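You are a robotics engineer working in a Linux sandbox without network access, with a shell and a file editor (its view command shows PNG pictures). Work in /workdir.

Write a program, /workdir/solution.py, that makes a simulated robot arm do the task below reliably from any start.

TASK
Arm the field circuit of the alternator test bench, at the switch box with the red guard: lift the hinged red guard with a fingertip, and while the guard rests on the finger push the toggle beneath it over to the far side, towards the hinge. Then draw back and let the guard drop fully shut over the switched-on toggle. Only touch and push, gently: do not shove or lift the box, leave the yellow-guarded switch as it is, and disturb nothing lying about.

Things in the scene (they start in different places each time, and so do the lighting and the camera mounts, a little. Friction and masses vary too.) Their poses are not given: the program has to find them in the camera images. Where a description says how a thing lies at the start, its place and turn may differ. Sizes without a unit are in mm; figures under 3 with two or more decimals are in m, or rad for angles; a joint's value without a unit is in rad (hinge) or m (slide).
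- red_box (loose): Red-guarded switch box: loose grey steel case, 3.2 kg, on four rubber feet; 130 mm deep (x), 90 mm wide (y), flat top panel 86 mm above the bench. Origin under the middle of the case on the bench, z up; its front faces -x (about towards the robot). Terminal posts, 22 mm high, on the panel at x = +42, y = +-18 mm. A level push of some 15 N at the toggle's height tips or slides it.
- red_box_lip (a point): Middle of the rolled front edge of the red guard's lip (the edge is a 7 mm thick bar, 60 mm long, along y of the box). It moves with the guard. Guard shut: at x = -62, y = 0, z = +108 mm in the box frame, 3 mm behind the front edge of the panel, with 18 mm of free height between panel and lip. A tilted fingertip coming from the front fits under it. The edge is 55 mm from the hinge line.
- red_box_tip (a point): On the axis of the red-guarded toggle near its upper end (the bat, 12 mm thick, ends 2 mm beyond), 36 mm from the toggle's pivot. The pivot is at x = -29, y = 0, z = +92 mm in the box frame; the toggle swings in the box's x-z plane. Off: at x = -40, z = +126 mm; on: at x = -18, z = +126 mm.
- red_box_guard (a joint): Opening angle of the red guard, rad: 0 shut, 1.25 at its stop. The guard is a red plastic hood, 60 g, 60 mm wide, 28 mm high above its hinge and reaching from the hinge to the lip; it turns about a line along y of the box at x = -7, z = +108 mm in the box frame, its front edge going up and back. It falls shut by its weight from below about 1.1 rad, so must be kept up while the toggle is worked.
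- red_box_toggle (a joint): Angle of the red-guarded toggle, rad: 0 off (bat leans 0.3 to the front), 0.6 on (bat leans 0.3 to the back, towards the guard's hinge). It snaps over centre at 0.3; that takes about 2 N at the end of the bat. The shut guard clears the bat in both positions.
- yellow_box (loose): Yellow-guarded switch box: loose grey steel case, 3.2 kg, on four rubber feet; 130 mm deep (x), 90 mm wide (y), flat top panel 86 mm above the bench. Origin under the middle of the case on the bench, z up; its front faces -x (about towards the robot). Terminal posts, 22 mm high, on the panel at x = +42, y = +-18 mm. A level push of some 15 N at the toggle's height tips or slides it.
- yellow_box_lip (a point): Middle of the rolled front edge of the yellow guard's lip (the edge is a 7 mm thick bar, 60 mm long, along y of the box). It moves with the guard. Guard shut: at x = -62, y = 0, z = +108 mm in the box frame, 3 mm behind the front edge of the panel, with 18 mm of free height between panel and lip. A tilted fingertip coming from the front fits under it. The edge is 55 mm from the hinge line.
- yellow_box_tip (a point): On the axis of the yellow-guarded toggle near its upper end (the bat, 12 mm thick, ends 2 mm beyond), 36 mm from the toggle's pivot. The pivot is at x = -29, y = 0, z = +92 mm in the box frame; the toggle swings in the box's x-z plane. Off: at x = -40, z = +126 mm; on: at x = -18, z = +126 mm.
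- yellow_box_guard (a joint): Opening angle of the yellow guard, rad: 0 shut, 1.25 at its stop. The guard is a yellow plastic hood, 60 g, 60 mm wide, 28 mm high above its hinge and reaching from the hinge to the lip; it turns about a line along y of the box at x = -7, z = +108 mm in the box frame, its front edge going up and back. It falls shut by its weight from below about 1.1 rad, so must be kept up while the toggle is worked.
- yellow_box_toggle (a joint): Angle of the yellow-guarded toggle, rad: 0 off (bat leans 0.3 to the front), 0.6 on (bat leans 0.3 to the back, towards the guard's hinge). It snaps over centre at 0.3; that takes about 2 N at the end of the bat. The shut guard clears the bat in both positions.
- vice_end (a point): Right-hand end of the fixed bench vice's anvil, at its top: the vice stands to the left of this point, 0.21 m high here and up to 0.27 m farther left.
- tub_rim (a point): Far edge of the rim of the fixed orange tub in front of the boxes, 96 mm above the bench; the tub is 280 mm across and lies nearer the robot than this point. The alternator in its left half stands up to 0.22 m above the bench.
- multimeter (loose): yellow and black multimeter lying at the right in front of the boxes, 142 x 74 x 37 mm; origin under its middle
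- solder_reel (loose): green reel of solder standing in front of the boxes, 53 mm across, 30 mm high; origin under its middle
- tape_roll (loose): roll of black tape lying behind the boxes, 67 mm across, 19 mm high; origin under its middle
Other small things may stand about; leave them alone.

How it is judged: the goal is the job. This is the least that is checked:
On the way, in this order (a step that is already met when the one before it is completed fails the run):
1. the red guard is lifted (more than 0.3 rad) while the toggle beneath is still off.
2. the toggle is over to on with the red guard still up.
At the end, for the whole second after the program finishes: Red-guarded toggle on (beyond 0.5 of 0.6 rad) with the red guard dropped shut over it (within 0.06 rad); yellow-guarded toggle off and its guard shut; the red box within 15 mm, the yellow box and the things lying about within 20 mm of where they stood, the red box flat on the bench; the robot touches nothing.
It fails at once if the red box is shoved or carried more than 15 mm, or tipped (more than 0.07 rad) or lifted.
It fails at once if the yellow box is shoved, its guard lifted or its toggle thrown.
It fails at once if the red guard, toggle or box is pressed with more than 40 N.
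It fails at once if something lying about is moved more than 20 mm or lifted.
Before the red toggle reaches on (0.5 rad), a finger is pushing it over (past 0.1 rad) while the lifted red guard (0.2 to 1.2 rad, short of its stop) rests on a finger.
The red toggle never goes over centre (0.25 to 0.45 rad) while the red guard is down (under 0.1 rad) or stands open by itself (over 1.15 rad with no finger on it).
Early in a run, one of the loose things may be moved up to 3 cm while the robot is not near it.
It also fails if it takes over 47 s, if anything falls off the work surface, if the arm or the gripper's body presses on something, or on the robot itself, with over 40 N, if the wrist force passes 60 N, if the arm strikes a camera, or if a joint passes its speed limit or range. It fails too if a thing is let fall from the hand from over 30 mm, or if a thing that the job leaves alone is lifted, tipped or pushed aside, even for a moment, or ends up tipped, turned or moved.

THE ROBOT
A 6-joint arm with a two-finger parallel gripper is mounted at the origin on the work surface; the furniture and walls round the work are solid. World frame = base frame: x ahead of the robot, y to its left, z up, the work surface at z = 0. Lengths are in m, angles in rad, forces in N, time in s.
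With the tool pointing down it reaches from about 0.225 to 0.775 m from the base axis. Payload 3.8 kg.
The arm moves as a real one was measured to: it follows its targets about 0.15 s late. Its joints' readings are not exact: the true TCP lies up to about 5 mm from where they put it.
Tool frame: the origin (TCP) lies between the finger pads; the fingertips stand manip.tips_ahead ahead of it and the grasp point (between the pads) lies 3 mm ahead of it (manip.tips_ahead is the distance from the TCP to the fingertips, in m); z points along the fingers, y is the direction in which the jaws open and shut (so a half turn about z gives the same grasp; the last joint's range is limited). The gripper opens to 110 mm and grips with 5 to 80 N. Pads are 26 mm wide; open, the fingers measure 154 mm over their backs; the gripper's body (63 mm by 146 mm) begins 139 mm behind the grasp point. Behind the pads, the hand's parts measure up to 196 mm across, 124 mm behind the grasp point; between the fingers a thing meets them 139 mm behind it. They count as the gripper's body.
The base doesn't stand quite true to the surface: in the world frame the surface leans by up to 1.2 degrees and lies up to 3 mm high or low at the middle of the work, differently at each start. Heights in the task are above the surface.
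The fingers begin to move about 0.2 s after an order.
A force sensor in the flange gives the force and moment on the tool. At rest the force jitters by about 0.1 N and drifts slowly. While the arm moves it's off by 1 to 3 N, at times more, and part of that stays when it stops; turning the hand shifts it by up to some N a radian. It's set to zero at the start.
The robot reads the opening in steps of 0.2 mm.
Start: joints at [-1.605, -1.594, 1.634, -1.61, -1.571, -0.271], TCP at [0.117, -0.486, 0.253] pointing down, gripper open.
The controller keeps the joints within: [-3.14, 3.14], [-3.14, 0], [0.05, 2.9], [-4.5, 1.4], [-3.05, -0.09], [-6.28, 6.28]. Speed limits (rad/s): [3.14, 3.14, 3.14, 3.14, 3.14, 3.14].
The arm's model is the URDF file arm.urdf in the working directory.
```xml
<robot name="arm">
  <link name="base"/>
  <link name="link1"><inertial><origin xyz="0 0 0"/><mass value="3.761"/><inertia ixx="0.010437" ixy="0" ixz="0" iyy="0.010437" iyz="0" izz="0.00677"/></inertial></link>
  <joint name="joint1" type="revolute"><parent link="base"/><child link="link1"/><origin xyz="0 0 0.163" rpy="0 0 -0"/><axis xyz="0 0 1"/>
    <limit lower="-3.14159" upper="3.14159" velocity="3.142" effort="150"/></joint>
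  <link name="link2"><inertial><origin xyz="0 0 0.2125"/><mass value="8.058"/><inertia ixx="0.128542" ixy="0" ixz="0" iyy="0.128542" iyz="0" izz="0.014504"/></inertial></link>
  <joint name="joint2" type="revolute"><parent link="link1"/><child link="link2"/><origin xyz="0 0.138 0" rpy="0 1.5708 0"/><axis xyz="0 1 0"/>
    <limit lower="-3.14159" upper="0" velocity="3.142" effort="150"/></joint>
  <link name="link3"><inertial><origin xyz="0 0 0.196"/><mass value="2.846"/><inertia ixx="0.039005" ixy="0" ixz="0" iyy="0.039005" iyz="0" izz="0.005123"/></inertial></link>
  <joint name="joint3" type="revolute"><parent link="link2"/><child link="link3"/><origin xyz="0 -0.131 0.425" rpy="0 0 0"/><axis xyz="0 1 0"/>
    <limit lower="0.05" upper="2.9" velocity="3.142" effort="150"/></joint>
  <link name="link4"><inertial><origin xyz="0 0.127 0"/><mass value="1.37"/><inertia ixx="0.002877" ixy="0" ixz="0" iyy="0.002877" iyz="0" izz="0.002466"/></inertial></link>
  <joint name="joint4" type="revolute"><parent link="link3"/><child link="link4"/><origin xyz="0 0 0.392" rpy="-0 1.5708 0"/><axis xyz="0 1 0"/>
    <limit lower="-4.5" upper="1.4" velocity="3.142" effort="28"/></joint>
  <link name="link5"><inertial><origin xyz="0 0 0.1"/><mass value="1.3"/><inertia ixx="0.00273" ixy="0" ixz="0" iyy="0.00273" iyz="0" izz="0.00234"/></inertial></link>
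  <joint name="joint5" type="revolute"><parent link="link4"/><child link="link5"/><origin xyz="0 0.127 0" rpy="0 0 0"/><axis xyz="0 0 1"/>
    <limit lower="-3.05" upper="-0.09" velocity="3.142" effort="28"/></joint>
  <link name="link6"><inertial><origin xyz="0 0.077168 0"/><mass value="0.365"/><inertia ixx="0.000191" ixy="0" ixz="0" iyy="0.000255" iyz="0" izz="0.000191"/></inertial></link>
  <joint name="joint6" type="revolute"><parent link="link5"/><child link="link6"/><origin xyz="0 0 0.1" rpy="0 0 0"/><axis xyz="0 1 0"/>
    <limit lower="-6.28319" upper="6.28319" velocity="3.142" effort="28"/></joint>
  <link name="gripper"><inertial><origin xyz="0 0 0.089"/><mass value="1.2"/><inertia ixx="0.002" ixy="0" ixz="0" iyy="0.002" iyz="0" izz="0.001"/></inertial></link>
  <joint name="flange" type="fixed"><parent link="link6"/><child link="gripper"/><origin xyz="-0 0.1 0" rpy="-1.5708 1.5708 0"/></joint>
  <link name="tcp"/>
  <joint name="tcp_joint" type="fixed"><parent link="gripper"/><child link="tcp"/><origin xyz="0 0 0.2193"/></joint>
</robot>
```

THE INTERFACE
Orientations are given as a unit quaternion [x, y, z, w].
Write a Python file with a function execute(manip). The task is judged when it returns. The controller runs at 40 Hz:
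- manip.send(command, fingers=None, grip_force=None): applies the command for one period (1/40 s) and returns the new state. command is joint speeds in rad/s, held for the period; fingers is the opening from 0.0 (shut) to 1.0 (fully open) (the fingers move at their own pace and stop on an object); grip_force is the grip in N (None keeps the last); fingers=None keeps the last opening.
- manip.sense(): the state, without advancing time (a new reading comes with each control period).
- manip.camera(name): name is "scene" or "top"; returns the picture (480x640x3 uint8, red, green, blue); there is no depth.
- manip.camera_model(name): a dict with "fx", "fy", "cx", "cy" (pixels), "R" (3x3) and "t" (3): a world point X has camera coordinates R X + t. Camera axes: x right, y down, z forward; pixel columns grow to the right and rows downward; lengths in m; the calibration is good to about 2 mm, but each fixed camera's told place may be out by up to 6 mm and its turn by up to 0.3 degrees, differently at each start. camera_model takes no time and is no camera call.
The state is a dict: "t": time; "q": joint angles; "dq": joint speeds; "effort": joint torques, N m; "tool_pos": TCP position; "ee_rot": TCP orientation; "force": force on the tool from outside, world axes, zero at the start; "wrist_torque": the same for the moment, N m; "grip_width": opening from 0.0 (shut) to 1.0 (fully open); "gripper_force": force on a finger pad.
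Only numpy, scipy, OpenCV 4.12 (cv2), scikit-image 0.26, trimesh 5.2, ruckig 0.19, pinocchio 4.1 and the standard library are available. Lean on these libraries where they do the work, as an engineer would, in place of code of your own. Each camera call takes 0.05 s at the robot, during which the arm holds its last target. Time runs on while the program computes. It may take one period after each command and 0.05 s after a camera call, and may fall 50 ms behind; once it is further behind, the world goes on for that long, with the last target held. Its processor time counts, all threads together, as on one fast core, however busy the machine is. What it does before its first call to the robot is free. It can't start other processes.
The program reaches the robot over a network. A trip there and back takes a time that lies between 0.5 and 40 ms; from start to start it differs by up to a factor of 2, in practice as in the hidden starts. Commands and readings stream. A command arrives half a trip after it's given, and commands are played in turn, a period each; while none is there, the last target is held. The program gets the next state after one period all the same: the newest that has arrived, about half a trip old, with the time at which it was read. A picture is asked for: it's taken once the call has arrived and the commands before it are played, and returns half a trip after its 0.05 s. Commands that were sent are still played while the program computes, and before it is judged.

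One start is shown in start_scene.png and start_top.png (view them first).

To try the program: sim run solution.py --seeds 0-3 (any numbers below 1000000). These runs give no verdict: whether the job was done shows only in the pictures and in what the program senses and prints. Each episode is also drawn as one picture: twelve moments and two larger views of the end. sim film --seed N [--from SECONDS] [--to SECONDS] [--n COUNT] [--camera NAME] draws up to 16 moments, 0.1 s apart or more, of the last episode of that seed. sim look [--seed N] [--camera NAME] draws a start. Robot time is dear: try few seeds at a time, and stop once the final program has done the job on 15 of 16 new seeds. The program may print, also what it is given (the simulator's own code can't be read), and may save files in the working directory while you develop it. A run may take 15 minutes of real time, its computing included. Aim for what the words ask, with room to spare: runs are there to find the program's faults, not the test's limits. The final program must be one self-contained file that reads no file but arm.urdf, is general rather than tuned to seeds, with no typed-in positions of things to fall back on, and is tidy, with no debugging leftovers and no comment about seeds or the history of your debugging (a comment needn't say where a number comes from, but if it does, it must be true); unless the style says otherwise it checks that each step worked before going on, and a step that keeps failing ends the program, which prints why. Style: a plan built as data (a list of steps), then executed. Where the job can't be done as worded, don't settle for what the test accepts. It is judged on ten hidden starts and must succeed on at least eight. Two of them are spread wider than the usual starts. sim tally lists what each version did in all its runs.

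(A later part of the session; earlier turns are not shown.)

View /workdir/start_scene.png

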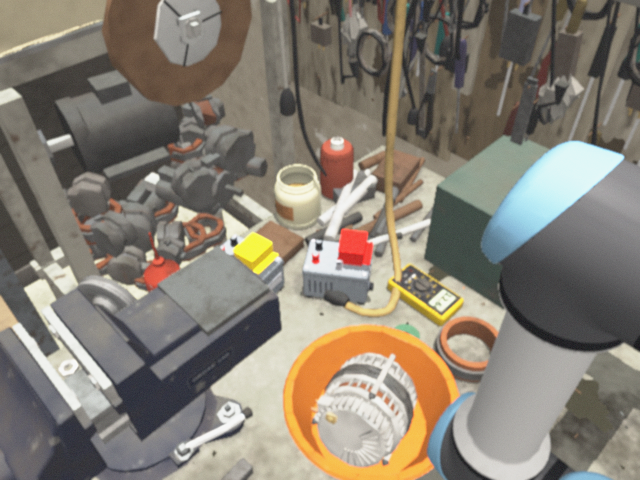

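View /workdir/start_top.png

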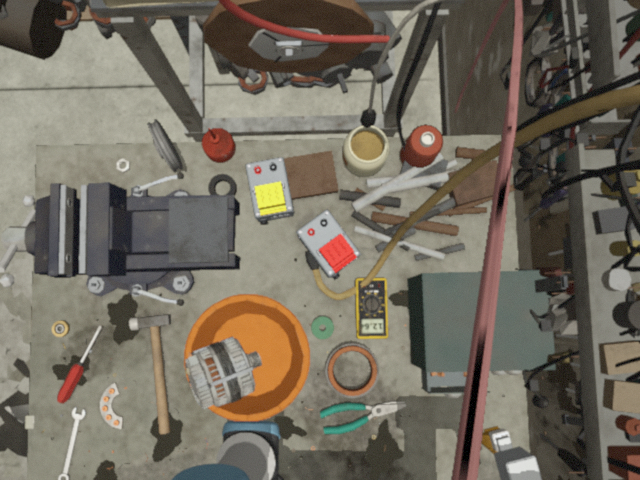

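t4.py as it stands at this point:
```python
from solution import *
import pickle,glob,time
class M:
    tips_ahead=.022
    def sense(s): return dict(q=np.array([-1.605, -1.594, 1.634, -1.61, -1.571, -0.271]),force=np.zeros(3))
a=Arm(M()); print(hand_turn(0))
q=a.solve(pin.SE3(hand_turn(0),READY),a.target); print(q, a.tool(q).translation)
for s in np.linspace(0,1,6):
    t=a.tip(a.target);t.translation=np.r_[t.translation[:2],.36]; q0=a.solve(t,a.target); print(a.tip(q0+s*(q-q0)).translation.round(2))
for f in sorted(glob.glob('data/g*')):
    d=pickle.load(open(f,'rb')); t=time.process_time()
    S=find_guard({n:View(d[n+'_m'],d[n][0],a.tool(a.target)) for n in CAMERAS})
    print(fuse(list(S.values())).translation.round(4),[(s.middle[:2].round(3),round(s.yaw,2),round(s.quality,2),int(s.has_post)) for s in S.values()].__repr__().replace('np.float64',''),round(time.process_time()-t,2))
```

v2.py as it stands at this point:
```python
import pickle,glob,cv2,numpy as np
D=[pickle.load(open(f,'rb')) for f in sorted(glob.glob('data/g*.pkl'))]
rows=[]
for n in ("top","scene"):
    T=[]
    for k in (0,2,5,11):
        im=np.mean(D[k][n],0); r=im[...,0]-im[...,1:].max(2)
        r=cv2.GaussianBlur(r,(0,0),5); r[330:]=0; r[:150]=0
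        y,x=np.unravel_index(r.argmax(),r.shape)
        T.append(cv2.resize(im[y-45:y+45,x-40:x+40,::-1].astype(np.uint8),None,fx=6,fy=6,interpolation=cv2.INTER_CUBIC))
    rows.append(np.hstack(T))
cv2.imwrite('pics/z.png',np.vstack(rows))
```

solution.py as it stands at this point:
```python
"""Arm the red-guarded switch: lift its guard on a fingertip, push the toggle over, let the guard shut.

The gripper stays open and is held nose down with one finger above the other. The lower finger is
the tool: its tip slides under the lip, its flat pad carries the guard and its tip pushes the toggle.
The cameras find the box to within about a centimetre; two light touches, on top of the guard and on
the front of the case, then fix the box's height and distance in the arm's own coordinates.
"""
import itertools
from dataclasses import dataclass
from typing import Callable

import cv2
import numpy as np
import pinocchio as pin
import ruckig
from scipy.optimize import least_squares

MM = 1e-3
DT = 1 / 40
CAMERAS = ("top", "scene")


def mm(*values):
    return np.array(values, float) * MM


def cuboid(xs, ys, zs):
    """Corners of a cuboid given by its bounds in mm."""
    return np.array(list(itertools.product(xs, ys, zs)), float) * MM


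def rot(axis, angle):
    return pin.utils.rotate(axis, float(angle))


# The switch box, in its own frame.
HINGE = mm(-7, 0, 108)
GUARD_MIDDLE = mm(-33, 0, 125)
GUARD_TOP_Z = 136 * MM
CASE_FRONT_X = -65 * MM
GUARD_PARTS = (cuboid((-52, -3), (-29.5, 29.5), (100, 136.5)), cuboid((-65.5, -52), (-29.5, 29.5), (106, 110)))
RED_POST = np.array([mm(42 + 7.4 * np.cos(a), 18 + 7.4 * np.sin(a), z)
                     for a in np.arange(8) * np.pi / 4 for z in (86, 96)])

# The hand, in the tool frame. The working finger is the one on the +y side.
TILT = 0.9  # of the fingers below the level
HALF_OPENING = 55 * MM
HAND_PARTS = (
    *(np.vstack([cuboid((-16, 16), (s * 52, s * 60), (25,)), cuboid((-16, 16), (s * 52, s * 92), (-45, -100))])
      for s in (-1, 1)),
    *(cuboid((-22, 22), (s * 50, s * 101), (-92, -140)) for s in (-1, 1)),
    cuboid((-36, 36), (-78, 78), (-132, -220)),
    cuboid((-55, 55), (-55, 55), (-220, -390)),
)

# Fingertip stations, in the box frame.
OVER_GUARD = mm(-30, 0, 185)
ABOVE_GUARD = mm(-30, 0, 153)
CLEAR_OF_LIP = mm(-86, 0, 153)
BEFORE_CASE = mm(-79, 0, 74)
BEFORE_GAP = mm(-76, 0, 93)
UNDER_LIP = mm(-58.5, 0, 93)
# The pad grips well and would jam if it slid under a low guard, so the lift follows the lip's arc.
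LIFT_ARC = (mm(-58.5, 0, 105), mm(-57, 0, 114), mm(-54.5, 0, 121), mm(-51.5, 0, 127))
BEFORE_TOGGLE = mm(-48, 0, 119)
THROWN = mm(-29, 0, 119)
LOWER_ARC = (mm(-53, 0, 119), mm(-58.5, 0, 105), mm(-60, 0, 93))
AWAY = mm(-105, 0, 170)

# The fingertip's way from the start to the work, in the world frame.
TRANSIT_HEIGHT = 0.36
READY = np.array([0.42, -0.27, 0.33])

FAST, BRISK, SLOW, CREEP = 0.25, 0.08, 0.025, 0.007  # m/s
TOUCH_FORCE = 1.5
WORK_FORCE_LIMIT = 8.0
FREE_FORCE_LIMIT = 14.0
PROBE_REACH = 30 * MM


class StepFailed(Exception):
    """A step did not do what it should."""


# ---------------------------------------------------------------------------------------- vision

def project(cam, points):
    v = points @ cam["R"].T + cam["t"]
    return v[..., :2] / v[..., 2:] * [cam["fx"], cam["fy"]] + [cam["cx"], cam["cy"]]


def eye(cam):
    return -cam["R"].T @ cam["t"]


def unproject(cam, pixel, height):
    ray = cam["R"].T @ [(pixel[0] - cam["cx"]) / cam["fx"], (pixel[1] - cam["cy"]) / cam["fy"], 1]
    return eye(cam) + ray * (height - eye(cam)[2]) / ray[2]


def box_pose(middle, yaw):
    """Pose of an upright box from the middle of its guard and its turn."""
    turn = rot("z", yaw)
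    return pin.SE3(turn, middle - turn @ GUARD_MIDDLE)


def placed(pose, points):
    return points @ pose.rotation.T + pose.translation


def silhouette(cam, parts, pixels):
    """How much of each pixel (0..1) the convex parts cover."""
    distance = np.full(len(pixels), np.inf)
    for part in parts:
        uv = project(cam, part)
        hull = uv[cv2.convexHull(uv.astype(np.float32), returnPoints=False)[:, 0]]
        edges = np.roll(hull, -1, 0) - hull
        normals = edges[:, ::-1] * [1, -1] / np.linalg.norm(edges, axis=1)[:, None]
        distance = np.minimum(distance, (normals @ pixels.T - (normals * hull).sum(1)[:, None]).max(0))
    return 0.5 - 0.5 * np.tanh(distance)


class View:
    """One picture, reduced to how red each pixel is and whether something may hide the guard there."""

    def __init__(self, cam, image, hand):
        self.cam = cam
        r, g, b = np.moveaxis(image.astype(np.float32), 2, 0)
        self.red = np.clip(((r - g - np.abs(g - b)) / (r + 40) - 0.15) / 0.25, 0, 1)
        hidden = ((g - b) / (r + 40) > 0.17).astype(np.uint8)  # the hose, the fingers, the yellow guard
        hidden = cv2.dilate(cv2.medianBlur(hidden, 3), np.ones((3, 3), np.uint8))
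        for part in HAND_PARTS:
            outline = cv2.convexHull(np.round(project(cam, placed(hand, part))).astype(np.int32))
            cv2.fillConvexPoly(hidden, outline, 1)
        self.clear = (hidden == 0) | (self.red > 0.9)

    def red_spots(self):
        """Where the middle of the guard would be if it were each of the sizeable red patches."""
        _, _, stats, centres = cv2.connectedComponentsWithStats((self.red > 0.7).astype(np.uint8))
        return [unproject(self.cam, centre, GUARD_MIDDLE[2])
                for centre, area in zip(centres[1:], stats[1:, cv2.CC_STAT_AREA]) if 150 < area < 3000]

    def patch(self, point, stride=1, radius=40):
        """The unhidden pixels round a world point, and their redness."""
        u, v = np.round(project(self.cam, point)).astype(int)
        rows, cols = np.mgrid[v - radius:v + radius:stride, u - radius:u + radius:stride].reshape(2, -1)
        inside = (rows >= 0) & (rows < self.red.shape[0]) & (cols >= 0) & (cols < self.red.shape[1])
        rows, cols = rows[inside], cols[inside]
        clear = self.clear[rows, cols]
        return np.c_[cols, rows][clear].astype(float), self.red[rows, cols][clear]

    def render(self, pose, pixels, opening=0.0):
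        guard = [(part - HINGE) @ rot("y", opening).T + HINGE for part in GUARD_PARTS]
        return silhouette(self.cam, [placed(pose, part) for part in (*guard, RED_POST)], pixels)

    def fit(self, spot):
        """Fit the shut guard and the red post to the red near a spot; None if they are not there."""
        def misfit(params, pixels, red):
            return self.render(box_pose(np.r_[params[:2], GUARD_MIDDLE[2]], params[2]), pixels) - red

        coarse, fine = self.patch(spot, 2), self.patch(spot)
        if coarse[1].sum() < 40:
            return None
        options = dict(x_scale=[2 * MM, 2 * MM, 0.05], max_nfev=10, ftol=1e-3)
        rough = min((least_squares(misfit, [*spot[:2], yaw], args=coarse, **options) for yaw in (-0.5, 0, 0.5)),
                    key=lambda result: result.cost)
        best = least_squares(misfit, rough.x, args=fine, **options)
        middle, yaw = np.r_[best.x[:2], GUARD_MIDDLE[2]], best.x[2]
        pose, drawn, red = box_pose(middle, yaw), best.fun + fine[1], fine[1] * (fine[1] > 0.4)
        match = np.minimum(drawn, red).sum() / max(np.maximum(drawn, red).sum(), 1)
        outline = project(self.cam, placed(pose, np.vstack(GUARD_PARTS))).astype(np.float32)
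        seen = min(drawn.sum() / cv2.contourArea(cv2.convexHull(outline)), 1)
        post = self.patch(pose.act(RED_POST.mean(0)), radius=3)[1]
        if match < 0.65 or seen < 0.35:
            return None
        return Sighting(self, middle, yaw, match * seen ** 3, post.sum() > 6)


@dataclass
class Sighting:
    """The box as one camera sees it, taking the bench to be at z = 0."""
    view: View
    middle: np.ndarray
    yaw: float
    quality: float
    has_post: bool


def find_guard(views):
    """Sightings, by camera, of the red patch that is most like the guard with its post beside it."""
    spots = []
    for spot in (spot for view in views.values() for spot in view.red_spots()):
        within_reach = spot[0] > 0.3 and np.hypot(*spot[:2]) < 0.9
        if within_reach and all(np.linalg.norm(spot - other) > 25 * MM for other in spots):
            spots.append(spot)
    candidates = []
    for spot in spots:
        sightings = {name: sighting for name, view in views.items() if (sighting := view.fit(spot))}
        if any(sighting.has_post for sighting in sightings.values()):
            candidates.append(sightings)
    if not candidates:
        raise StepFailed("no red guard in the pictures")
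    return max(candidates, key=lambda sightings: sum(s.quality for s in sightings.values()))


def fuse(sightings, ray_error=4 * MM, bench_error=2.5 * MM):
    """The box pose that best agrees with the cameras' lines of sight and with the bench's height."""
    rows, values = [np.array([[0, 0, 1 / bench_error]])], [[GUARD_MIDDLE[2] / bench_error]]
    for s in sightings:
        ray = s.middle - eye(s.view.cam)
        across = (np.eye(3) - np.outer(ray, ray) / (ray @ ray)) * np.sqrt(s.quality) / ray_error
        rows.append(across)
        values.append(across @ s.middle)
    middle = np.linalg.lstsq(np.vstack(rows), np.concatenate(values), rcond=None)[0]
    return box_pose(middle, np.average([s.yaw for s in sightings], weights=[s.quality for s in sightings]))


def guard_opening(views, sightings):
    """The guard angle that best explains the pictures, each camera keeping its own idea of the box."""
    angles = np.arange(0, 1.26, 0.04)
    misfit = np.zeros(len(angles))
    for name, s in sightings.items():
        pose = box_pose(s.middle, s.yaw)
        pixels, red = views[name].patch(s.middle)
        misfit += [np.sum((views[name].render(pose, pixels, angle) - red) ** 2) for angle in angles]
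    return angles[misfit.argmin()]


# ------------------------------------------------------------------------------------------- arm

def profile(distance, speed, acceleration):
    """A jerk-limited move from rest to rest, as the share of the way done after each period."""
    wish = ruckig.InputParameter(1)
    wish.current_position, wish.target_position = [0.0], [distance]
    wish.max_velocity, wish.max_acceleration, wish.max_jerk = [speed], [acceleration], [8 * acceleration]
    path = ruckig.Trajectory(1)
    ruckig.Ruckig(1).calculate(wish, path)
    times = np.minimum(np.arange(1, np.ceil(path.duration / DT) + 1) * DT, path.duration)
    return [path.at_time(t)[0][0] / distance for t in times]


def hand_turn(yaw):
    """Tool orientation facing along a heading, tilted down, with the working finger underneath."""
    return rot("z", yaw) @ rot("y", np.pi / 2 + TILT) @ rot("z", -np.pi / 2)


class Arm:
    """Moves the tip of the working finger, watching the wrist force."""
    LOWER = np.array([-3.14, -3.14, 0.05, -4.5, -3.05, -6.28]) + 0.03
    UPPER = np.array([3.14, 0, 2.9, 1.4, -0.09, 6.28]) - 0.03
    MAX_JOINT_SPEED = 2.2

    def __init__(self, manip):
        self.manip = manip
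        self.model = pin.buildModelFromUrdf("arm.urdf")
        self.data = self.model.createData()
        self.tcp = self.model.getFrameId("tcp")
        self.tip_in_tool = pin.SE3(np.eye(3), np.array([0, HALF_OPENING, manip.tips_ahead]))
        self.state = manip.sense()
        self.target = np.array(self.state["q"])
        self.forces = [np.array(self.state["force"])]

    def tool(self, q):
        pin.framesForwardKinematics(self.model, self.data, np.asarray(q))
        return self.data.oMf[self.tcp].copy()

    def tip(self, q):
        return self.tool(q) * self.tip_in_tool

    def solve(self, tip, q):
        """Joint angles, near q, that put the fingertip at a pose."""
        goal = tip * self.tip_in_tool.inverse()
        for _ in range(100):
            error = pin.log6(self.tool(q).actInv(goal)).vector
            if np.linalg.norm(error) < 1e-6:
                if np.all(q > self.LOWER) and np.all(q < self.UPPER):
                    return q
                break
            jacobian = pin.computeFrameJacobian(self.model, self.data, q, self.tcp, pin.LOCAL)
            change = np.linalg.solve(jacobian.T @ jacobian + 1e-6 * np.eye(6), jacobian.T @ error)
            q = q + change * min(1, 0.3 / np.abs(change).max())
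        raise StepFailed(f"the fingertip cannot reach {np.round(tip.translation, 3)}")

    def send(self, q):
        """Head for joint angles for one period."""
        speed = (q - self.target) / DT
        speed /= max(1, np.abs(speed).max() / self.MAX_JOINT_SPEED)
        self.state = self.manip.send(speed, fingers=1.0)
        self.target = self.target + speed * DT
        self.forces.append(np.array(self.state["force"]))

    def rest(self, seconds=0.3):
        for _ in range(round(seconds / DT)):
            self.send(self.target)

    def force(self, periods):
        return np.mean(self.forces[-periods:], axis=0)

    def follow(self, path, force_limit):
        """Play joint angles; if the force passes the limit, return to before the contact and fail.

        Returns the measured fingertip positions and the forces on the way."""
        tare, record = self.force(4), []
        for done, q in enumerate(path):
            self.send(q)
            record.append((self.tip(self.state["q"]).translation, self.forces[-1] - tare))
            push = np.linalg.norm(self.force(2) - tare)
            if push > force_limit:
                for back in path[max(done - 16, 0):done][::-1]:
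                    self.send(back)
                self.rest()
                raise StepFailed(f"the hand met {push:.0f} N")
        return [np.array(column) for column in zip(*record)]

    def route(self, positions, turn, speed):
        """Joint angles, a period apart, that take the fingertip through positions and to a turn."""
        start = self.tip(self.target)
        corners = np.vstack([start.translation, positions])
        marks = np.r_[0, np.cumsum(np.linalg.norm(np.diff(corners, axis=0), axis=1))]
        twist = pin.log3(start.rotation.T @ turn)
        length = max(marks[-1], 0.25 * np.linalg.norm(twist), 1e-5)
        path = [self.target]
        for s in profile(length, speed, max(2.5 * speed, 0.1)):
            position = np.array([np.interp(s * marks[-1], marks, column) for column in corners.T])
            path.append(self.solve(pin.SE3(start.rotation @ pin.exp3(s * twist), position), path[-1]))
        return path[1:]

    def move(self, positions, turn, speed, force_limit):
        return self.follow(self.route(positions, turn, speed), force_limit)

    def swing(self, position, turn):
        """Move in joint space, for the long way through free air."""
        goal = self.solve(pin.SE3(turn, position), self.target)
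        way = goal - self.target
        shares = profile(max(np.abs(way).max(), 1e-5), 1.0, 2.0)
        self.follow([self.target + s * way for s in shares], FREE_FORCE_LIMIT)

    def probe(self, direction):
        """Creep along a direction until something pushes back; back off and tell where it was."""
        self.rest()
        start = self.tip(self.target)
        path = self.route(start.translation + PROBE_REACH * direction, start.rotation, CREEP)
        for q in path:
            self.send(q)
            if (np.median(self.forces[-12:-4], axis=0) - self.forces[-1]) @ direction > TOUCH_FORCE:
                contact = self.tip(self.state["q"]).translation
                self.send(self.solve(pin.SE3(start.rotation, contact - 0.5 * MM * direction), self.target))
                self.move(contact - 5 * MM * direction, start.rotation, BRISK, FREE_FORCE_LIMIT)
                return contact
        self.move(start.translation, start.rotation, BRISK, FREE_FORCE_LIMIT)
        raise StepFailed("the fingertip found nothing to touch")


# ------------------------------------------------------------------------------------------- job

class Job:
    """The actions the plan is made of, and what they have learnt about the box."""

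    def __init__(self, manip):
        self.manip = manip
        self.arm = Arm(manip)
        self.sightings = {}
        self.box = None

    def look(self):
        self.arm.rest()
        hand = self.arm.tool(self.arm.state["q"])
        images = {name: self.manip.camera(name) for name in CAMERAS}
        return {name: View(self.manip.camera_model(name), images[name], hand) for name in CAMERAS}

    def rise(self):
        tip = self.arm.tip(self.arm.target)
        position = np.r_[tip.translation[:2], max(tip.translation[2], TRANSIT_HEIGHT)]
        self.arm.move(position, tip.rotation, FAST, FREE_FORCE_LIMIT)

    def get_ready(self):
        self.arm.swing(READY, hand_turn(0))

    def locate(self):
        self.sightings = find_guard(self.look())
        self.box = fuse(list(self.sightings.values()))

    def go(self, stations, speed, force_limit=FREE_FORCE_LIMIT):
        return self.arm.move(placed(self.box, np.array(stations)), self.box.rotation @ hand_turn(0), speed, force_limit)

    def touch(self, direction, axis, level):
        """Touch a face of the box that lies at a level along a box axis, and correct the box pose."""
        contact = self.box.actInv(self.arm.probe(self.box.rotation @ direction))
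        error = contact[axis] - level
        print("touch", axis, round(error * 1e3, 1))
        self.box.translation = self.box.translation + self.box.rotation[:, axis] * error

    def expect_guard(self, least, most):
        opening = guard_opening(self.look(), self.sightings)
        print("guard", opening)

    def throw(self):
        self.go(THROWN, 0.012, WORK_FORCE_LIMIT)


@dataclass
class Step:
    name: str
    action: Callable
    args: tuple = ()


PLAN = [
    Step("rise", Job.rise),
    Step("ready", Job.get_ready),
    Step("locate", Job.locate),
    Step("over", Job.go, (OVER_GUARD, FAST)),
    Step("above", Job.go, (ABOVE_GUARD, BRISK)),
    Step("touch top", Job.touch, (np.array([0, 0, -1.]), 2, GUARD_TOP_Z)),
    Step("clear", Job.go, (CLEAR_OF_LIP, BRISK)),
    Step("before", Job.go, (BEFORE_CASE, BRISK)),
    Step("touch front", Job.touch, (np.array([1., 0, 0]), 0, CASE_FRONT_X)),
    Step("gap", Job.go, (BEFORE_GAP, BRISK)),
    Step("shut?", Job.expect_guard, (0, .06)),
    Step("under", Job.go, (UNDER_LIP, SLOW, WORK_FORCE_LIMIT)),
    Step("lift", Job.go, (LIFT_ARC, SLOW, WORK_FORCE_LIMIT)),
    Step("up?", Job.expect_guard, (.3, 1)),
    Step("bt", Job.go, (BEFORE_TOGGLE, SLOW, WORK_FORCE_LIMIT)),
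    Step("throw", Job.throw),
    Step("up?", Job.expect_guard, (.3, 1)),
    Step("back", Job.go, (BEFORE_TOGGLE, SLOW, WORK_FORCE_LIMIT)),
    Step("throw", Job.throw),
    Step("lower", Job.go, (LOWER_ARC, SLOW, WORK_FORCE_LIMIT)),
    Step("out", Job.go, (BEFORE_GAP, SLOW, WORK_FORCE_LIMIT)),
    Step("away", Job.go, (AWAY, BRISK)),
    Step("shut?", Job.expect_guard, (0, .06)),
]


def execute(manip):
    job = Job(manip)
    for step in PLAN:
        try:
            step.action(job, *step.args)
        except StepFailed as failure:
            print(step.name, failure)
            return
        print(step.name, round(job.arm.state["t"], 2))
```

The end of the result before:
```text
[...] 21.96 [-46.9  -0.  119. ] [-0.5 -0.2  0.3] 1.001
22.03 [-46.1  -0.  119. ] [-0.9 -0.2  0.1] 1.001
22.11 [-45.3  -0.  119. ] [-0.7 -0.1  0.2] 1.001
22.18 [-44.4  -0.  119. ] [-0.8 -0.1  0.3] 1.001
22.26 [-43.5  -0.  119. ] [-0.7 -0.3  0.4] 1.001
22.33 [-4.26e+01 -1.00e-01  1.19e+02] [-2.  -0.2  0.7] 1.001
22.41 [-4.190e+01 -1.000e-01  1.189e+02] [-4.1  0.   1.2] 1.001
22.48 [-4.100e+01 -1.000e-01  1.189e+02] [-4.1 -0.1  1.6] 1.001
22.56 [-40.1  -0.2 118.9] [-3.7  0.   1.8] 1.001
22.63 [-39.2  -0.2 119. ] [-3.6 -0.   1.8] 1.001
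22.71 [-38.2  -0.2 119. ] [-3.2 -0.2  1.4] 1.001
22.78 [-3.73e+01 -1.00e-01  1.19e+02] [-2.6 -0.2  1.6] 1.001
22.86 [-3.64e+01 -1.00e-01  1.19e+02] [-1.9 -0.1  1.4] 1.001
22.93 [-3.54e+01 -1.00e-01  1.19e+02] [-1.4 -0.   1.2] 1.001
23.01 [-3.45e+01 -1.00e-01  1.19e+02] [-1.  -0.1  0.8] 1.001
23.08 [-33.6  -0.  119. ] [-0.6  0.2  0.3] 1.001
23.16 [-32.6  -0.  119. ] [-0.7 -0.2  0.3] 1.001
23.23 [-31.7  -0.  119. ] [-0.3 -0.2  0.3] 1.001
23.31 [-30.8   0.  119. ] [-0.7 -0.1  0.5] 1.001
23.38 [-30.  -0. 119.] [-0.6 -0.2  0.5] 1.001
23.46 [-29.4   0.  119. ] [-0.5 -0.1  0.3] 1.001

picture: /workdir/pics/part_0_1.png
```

```bash
cd /workdir; mkdir -p looks; for s in $(seq 100 139); do f=$(sim look --seed $s --camera top | awk '/picture/{print $2}'); mv $f looks/$s.png; done; python3 -c "
import cv2,numpy as np
T=[cv2.imread(f'looks/{s}.png') for s in range(100,140)];print(T[0].shape)
T=[t[135:335,200:430].copy() for t in T]
for i,t in enumerate(T): cv2.putText(t,str(100+i),(2,14),0,.5,(255,255,255),2)
cv2.imwrite('pics/z.png',np.vstack([np.hstack(T[i:i+8]) for i in range(0,40,8)]))"
```

View /workdir/pics/z.png

```text
(480, 640, 3)
```

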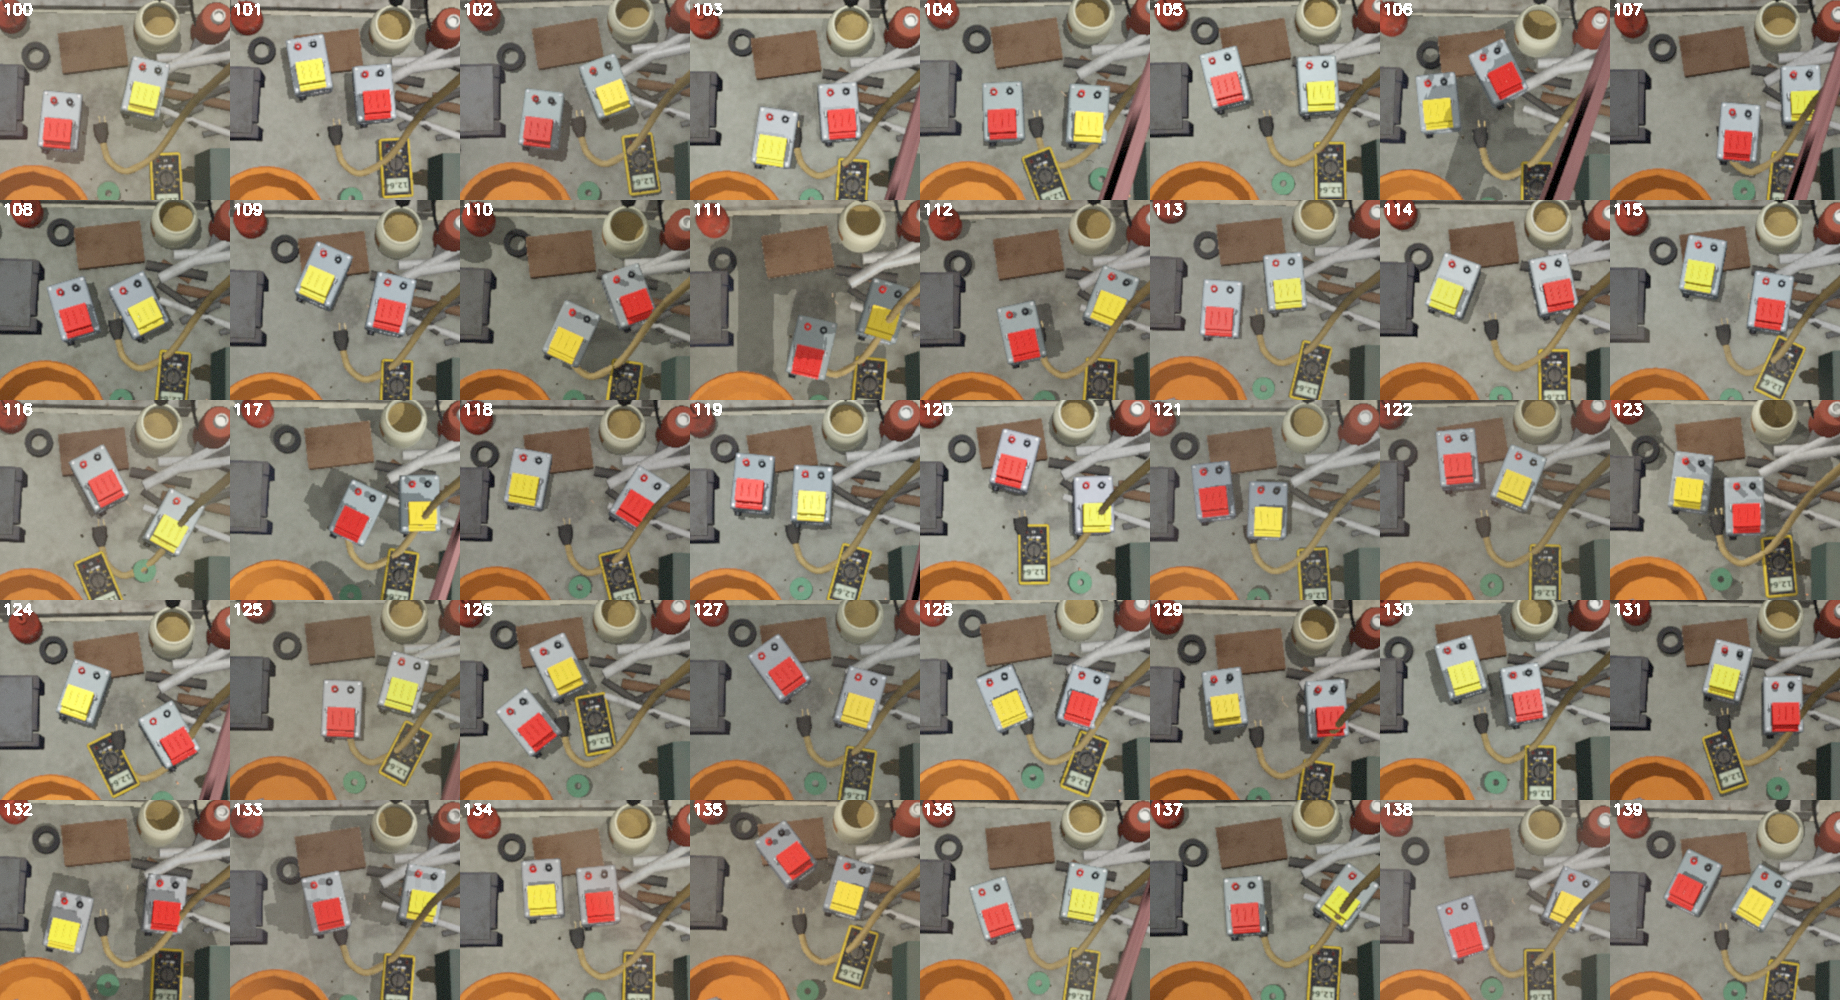

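```bash
cd /workdir; python3 - <<'E'
s=open('solution.py').read()
def rep(a,b):
    global s
    assert s.count(a)==1,a
    s=s.replace(a,b)
def between(a,b,new):
    global s
    i=s.index(a); j=s.index(b,i) if b else len(s)
    s=s[:i]+new+s[j:]
rep('''The cameras find the box to within about a centimetre; two light touches, on top of the guard and on
the front of the case, then fix the box's height and distance in the arm's own coordinates.''','''The cameras find the box to within about a centimetre; two light touches, on the top and on the
front of the shut guard, then fix the box's height and distance in the arm's own coordinates.''')
rep("CASE_FRONT_X = -65 * MM","GUARD_FRONT_X = -52 * MM")
between("OVER_GUARD =","UNDER_LIP =",'''OVER_GUARD = mm(-28, 0, 185)
ABOVE_GUARD = mm(-28, 0, 156)
OFF_GUARD = mm(-71, 0, 145)
BEFORE_GUARD = mm(-69, 0, 122)
BEFORE_LIP = mm(-75, 0, 118)
BEFORE_GAP = mm(-75, 0, 93)
''')
rep("AWAY = mm(-105, 0, 170)","AWAY = mm(-115, 0, 180)")
between("FAST, BRISK","class StepFailed",'''FAST, BRISK, SLOW, PUSH, CREEP = 0.25, 0.08, 0.025, 0.012, 0.007  # m/s
TOUCH_FORCE = 1.5
TOGGLE_FORCE = 1.3  # the least rise and fall of force that counts as the toggle
WORK_FORCE_LIMIT = 9.0
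FREE_FORCE_LIMIT = 12.0
PROBE_REACH = 36 * MM


''')
between("    def fit(self, spot):","        pose, drawn, red =",'''    def misfit(self, params, pixels, red, opening=0.0):
        """Drawn less seen redness, for the guard's middle at (x, y) and the box at a yaw."""
        x, y, yaw = params
        pose = box_pose(np.array([x, y, GUARD_MIDDLE[2]]), yaw)
        guard = [(part - HINGE) @ rot("y", opening).T + HINGE for part in GUARD_PARTS]
        return silhouette(self.cam, [placed(pose, part) for part in (*guard, RED_POST)], pixels) - red

    def refine(self, params, patch):
        return least_squares(self.misfit, params, args=patch, x_scale=[2 * MM, 2 * MM, 0.05],
                             max_nfev=12, ftol=1e-3)

    def fit(self, spot):
        """Fit the shut guard and the red post to the red near a spot; None if they are not there."""
        coarse, fine = self.patch(spot, 2), self.patch(spot)
        if coarse[1].sum() < 40:
            return None
        rough = min((self.refine([*spot[:2], yaw], coarse) for yaw in (-0.5, 0, 0.5)), key=lambda r: r.cost)
        best = self.refine(rough.x, fine)
        middle, yaw = np.r_[best.x[:2], GUARD_MIDDLE[2]], best.x[2]
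''')
between("    def render(","    def misfit(","")
rep('''    has_post: bool
''','''    has_post: bool

    @property
    def params(self):
        return np.r_[self.middle[:2], self.yaw]
''')
between("def guard_opening(","# ------------------------------------------------------------------------------------------- arm",'''def guard_misfits(views, sightings, angles):
    """How badly each guard angle explains the pictures, each camera keeping its own idea of the box."""
    total = np.zeros(len(angles))
    for name, s in sightings.items():
        patch = views[name].patch(s.middle)
        total += [np.sum(views[name].misfit(s.params, *patch, angle) ** 2) for angle in angles]
    return total


def box_shift(views, sightings, evidence=60):
    """How far the box has gone since it was sighted, by the cameras that clearly show a change."""
    shifts = [0.0]
    for name, s in sightings.items():
        patch = views[name].patch(s.middle)
        if patch[1].sum() > evidence:
            now = views[name].refine(s.params, patch)
            if np.sum(views[name].misfit(s.params, *patch) ** 2) - np.sum(now.fun ** 2) > evidence:
                shifts.append(np.linalg.norm(now.x[:2] - s.middle[:2]))
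    return max(shifts)


''')
rep('''        Returns the measured fingertip positions and the forces on the way."""
        tare, record = self.force(4), []''','''        Returns the forces on the way."""
        tare = self.force(4)''')
rep('''            record.append((self.tip(self.state["q"]).translation, self.forces[-1] - tare))
''','')
rep("        return [np.array(column) for column in zip(*record)]","        return np.array(self.forces[-len(path):]) - tare")
between("    def probe(","# ------------------------------------------------------------------------------------------- job",'''    def probe(self, direction):
        """Creep along a direction until something pushes back; back off and tell where it was."""
        self.rest(0.4)
        start, first = self.tip(self.target), len(self.forces) - 12
        for q in self.route(start.translation + PROBE_REACH * direction, start.rotation, CREEP):
            self.send(q)
            tare = np.median(self.forces[first:][-36:-8], axis=0)  # keeps up with the sensor's drift
            if (tare - self.forces[-1]) @ direction > TOUCH_FORCE:
                contact, felt = self.tip(self.state["q"]).translation, len(self.forces)
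                self.send(self.solve(pin.SE3(start.rotation, contact - 0.5 * MM * direction), self.target))
                self.move(contact - 5 * MM * direction, start.rotation, BRISK, FREE_FORCE_LIMIT)
                if np.mean((tare - self.forces[felt:felt + 3]) @ direction) < TOUCH_FORCE:
                    raise StepFailed("the touch was only a flicker of the force reading")
                return contact
        raise StepFailed("the fingertip found nothing to touch")


''')
between("    def rise(self):",None,'''    def rise(self, height):
        tip = self.arm.tip(self.arm.target)
        position = np.r_[tip.translation[:2], max(tip.translation[2], height)]
        self.arm.move(position, tip.rotation, FAST, FREE_FORCE_LIMIT)

    def get_ready(self):
        self.arm.swing(READY, hand_turn(0))

    def locate(self):
        self.sightings = find_guard(self.look())
        self.box = fuse(list(self.sightings.values()))
        return f"at {np.round(self.box.translation, 3)}, turned {pin.log3(self.box.rotation)[2]:.2f} rad"

    def go(self, stations, speed, force_limit=FREE_FORCE_LIMIT):
        """Take the fingertip through one or more stations of the box frame."""
        self.felt = self.arm.move(placed(self.box, np.array(stations)), self.box.rotation @ hand_turn(0),
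                                  speed, force_limit)

    def touch(self, direction, face):
        """Touch the face that lies across a direction of the box frame, and shift the box pose to match."""
        direction = np.array(direction, float)
        contact = self.box.actInv(self.arm.probe(self.box.rotation @ direction))
        error = np.abs(direction) * (contact - face)
        self.box.translation = self.box.act(error)
        return f"box corrected by {error.sum() / MM:+.1f} mm"

    def withdraw(self):
        """Let the guard down on the finger from wherever it is, and draw out from under the lip."""
        tip = self.box.actInv(self.arm.tip(self.arm.target).translation)
        ahead = [station for station in LOWER_ARC if station[0] < tip[0] and station[2] < tip[2] + MM]
        self.go((*ahead, BEFORE_GAP), SLOW, WORK_FORCE_LIMIT)

    def expect_box_unmoved(self):
        shift = box_shift(self.look(), self.sightings)
        if shift > 4 * MM:
            raise StepFailed(f"the box has moved by {shift / MM:.0f} mm")

    def expect_guard(self, least, most, evidence=15):
        """Fail if the pictures clearly show the guard outside a range of angles."""
        angles = np.arange(0, 1.26, 0.04)
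        misfits = guard_misfits(self.look(), self.sightings, angles)
        report = f"guard seen at {angles[misfits.argmin()]:.2f} rad"
        if misfits[(angles >= least) & (angles <= most)].min() > misfits.min() + evidence:
            raise StepFailed(report)
        return report

    def expect_toggle(self, met):
        """Check whether the last move met the toggle: a resistance that had fallen away by its end."""
        resistance = np.convolve(-self.felt @ self.box.rotation[:, 0], np.ones(6) / 6, "valid")
        snap = resistance.max() - resistance[-8:].mean()
        if (snap > TOGGLE_FORCE) != met:
            raise StepFailed("no snap of the toggle was felt" if met else "the toggle did not stay over")
        return f"force fell by {snap:.1f} N"


# ------------------------------------------------------------------------------------------ plan

@dataclass
class Step:
    name: str
    action: Callable
    args: tuple = ()


@dataclass
class Stage:
    """Steps that are tried again as a whole, after the recovery steps, if one of them fails."""
    name: str
    steps: list
    recovery: list
    tries: int = 2


PLAN = [
    Stage("find the box", tries=3, steps=[
        Step("rise above the clutter", Job.rise, (TRANSIT_HEIGHT,)),
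        Step("swing to the bench", Job.get_ready),
        Step("locate the red box", Job.locate),
        Step("go over the guard", Job.go, (OVER_GUARD, FAST)),
        Step("check the box is still there", Job.expect_box_unmoved),
        Step("come down to the guard", Job.go, (ABOVE_GUARD, BRISK)),
        Step("touch the guard's top", Job.touch, ((0, 0, -1), GUARD_TOP_Z)),
        Step("go before the guard", Job.go, ((OFF_GUARD, BEFORE_GUARD), BRISK)),
        Step("touch the guard's front", Job.touch, ((1, 0, 0), GUARD_FRONT_X)),
        Step("check the box has stayed put", Job.expect_box_unmoved),
        Step("go before the gap", Job.go, ((BEFORE_LIP, BEFORE_GAP), BRISK)),
    ], recovery=[
        Step("rise clear", Job.rise, (TRANSIT_HEIGHT,)),
    ]),
    Stage("throw the toggle", steps=[
        Step("slide under the lip", Job.go, (UNDER_LIP, SLOW, WORK_FORCE_LIMIT)),
        Step("lift the guard", Job.go, (LIFT_ARC, SLOW, WORK_FORCE_LIMIT)),
        Step("check the guard is up", Job.expect_guard, (0.3, 1.0)),
        Step("aim at the toggle", Job.go, (BEFORE_TOGGLE, SLOW, WORK_FORCE_LIMIT)),
        Step("push the toggle over", Job.go, (THROWN, PUSH, WORK_FORCE_LIMIT)),
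        Step("check it snapped", Job.expect_toggle, (True,)),
        Step("ease back", Job.go, (BEFORE_TOGGLE, SLOW, WORK_FORCE_LIMIT)),
        Step("feel along the same way", Job.go, (THROWN, PUSH, WORK_FORCE_LIMIT)),
        Step("check it stayed over", Job.expect_toggle, (False,)),
    ], recovery=[
        Step("draw back", Job.withdraw),
    ]),
    Stage("shut the guard", steps=[
        Step("draw back", Job.withdraw),
        Step("move away", Job.go, (AWAY, BRISK)),
        Step("check the guard is shut", Job.expect_guard, (0.0, 0.05)),
        Step("check the box has stayed put", Job.expect_box_unmoved),
    ], recovery=[]),
]


def run(job, steps):
    """Carry out steps in turn; True if all of them worked."""
    for step in steps:
        try:
            note = step.action(job, *step.args)
        except StepFailed as failure:
            print(f"{job.arm.state['t']:5.1f} s  {step.name} FAILED: {failure}")
            return False
        if note:
            print(f"{job.arm.state['t']:5.1f} s  {step.name}: {note}")
    return True


def execute(manip):
    job = Job(manip)
    for stage in PLAN:
        tries_left = stage.tries
        while not run(job, stage.steps):
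            tries_left -= 1
            if not run(job, stage.recovery) or tries_left == 0:
                print(f"Giving up: could not {stage.name}.")
                return
    print("Done: toggle on, guard shut.")
''')
rep("        self.box = None\n","        self.box = None\n        self.felt = None  # the forces during the last move\n")
open('solution.py','w').write(s)
E
OMP_NUM_THREADS=1 python3 t4.py | tail -12 | cut -c1-150; cat solution.py tail.py > dev.py; sim run dev.py --seeds 0,129,139,111
```

```text
[ 6.315e-01 -2.448e-01  5.000e-04] [(array([ 0.599, -0.255]), (0.33), (0.89), 1), (array([ 0.603, -0.258]), (0.35), (0.88), 1)] 0.38
[ 6.844e-01 -8.500e-02 -2.000e-04] [(array([ 0.655, -0.077]), (-0.16), (0.89), 1), (array([ 0.647, -0.081]), (-0.15), (0.92), 1)] 0.43
[ 0.6175 -0.1158 -0.0011] [(array([ 0.591, -0.105]), (-0.41), (0.89), 1), (array([ 0.58 , -0.098]), (-0.41), (0.92), 1)] 0.41
[ 0.6873 -0.0793  0.0007] [(array([ 0.653, -0.086]), (0.22), (0.89), 1), (array([ 0.66, -0.09]), (0.27), (0.91), 1)] 0.35
[ 5.682e-01 -2.218e-01 -5.000e-04] [(array([ 0.535, -0.23 ]), (0.15), (0.88), 1), (array([ 0.535, -0.223]), (0.16), (0.87), 1)] 0.32
[ 5.197e-01 -1.633e-01  4.000e-04] [(array([ 0.485, -0.155]), (-0.26), (0.88), 1), (array([ 0.491, -0.156]), (-0.24), (0.92), 1)] 0.3
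[ 6.12e-01 -5.04e-02  4.00e-04] [(array([ 0.576, -0.049]), (-0.08), (0.89), 1), (array([ 0.583, -0.049]), (-0.06), (0.92), 1)] 0.43
[ 6.555e-01 -2.986e-01 -6.000e-04] [(array([ 0.626, -0.296]), (-0.05), (0.9), 1), (array([ 0.616, -0.295]), (-0.04), (0.74), 1)] 0.3
[ 0.5926 -0.2068 -0.0006] [(array([ 0.564, -0.216]), (0.28), (0.89), 1), (array([ 0.556, -0.214]), (0.3), (0.89), 1)] 0.32
[ 0.5227 -0.1564  0.0006] [(array([ 0.487, -0.157]), (0.01), (0.89), 1), (array([ 0.494, -0.158]), (0.02), (0.9), 1)] 0.33
[ 5.866e-01 -8.440e-02  4.000e-04] [(array([ 0.554, -0.078]), (-0.17), (0.89), 1), (array([ 0.556, -0.081]), (-0.15), (0.92), 1)] 0.19
[ 0.5834 -0.0682 -0.    ] [(array([ 0.55, -0.07]), (0.01), (0.89), 1), (array([ 0.551, -0.068]), (0.02), (0.92), 1)] 0.39
seed 0: ran (35.22 s, 0.35 s of it while the program computed)
  peaks (forces smoothed over 0.04 s; joint_speed as a share of its limit): {'wrist_N': 3.88, 'joint_speed': 0.32}
  printed:
      3.9 s  swing to the bench FAILED: the hand met 12 N
      6.3 s  locate the red box: at [ 0.684 -0.085 -0.   ], turned -0.16 rad
     12.8 s  touch the guard's top: box corrected by +8.0 mm
     17.9 s  touch the guard's front: box corrected by +1.4 mm
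     22.6 s  check the guard is up: guard seen at 0.56 rad
     25.3 s  check it snapped: force fell by 3.3 N
     28.3 s  check it stayed over: force fell by 0.3 N
     33.3 s  check the guard is shut: guard seen at 0.00 rad
    Done: toggle on, guard shut.
    data/r1799219540106083116.pkl
seed 129: ran (33.54 s, 0.37 s of it while the program computed)
  peaks (forces smoothed over 0.04 s; joint_speed as a share of its limit): {'wrist_N': 4.01, 'joint_speed': 0.32}
  printed:
      4.4 s  locate the red box: at [ 0.61  -0.302  0.001], turned 0.10 rad
     11.0 s  touch the guard's top: box corrected by +3.6 mm
     16.2 s  touch the guard's front: box corrected by +1.9 mm
     20.9 s  check the guard is up: guard seen at 0.52 rad
     23.6 s  check it snapped: force fell by 3.2 N
     26.6 s  check it stayed over: force fell by 0.7 N
     31.6 s  check the guard is shut: guard seen at 0.00 rad
    Done: toggle on, guard shut.
    data/r1799219532475472370.pkl
seed 139: ran (33.41 s, 0.41 s of it while the program computed)
  peaks (forces smoothed over 0.04 s; joint_speed as a share of its limit): {'wrist_N': 4.13, 'joint_speed': 0.33}
  printed:
      4.4 s  locate the red box: at [ 0.681 -0.074 -0.   ], turned -0.43 rad
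     11.2 s  touch the guard's top: box corrected by +6.2 mm
     16.1 s  touch the guard's front: box corrected by -0.2 mm
     20.8 s  check the guard is up: guard seen at 0.56 rad
     23.5 s  check it snapped: force fell by 3.8 N
     26.5 s  check it stayed over: force fell by 0.4 N
     31.5 s  check the guard is shut: guard seen at 0.00 rad
    Done: toggle on, guard shut.
    data/r1799219538107803814.pkl
seed 111: ran (32.97 s, 0.4 s of it while the program computed)
  peaks (forces smoothed over 0.04 s; joint_speed as a share of its limit): {'wrist_N': 3.8, 'joint_speed': 0.32}
  printed:
      4.4 s  locate the red box: at [ 0.52  -0.151 -0.   ], turned -0.25 rad
     10.6 s  touch the guard's top: box corrected by +6.4 mm
     15.7 s  touch the guard's front: box corrected by +1.0 mm
     20.3 s  check the guard is up: guard seen at 0.52 rad
     23.0 s  check it snapped: force fell by 3.7 N
     26.0 s  check it stayed over: force fell by 0.2 N
     31.1 s  check the guard is shut: guard seen at 0.00 rad
    Done: toggle on, guard shut.
    data/r1799219534043062446.pkl
seed 0 drawn, picture: /workdir/pics/film_20_0.png
seed 111 drawn, picture: /workdir/pics/film_20_111.png
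seed 129 drawn, picture: /workdir/pics/film_20_129.png
seed 139 drawn, picture: /workdir/pics/film_20_139.png
4 run
```

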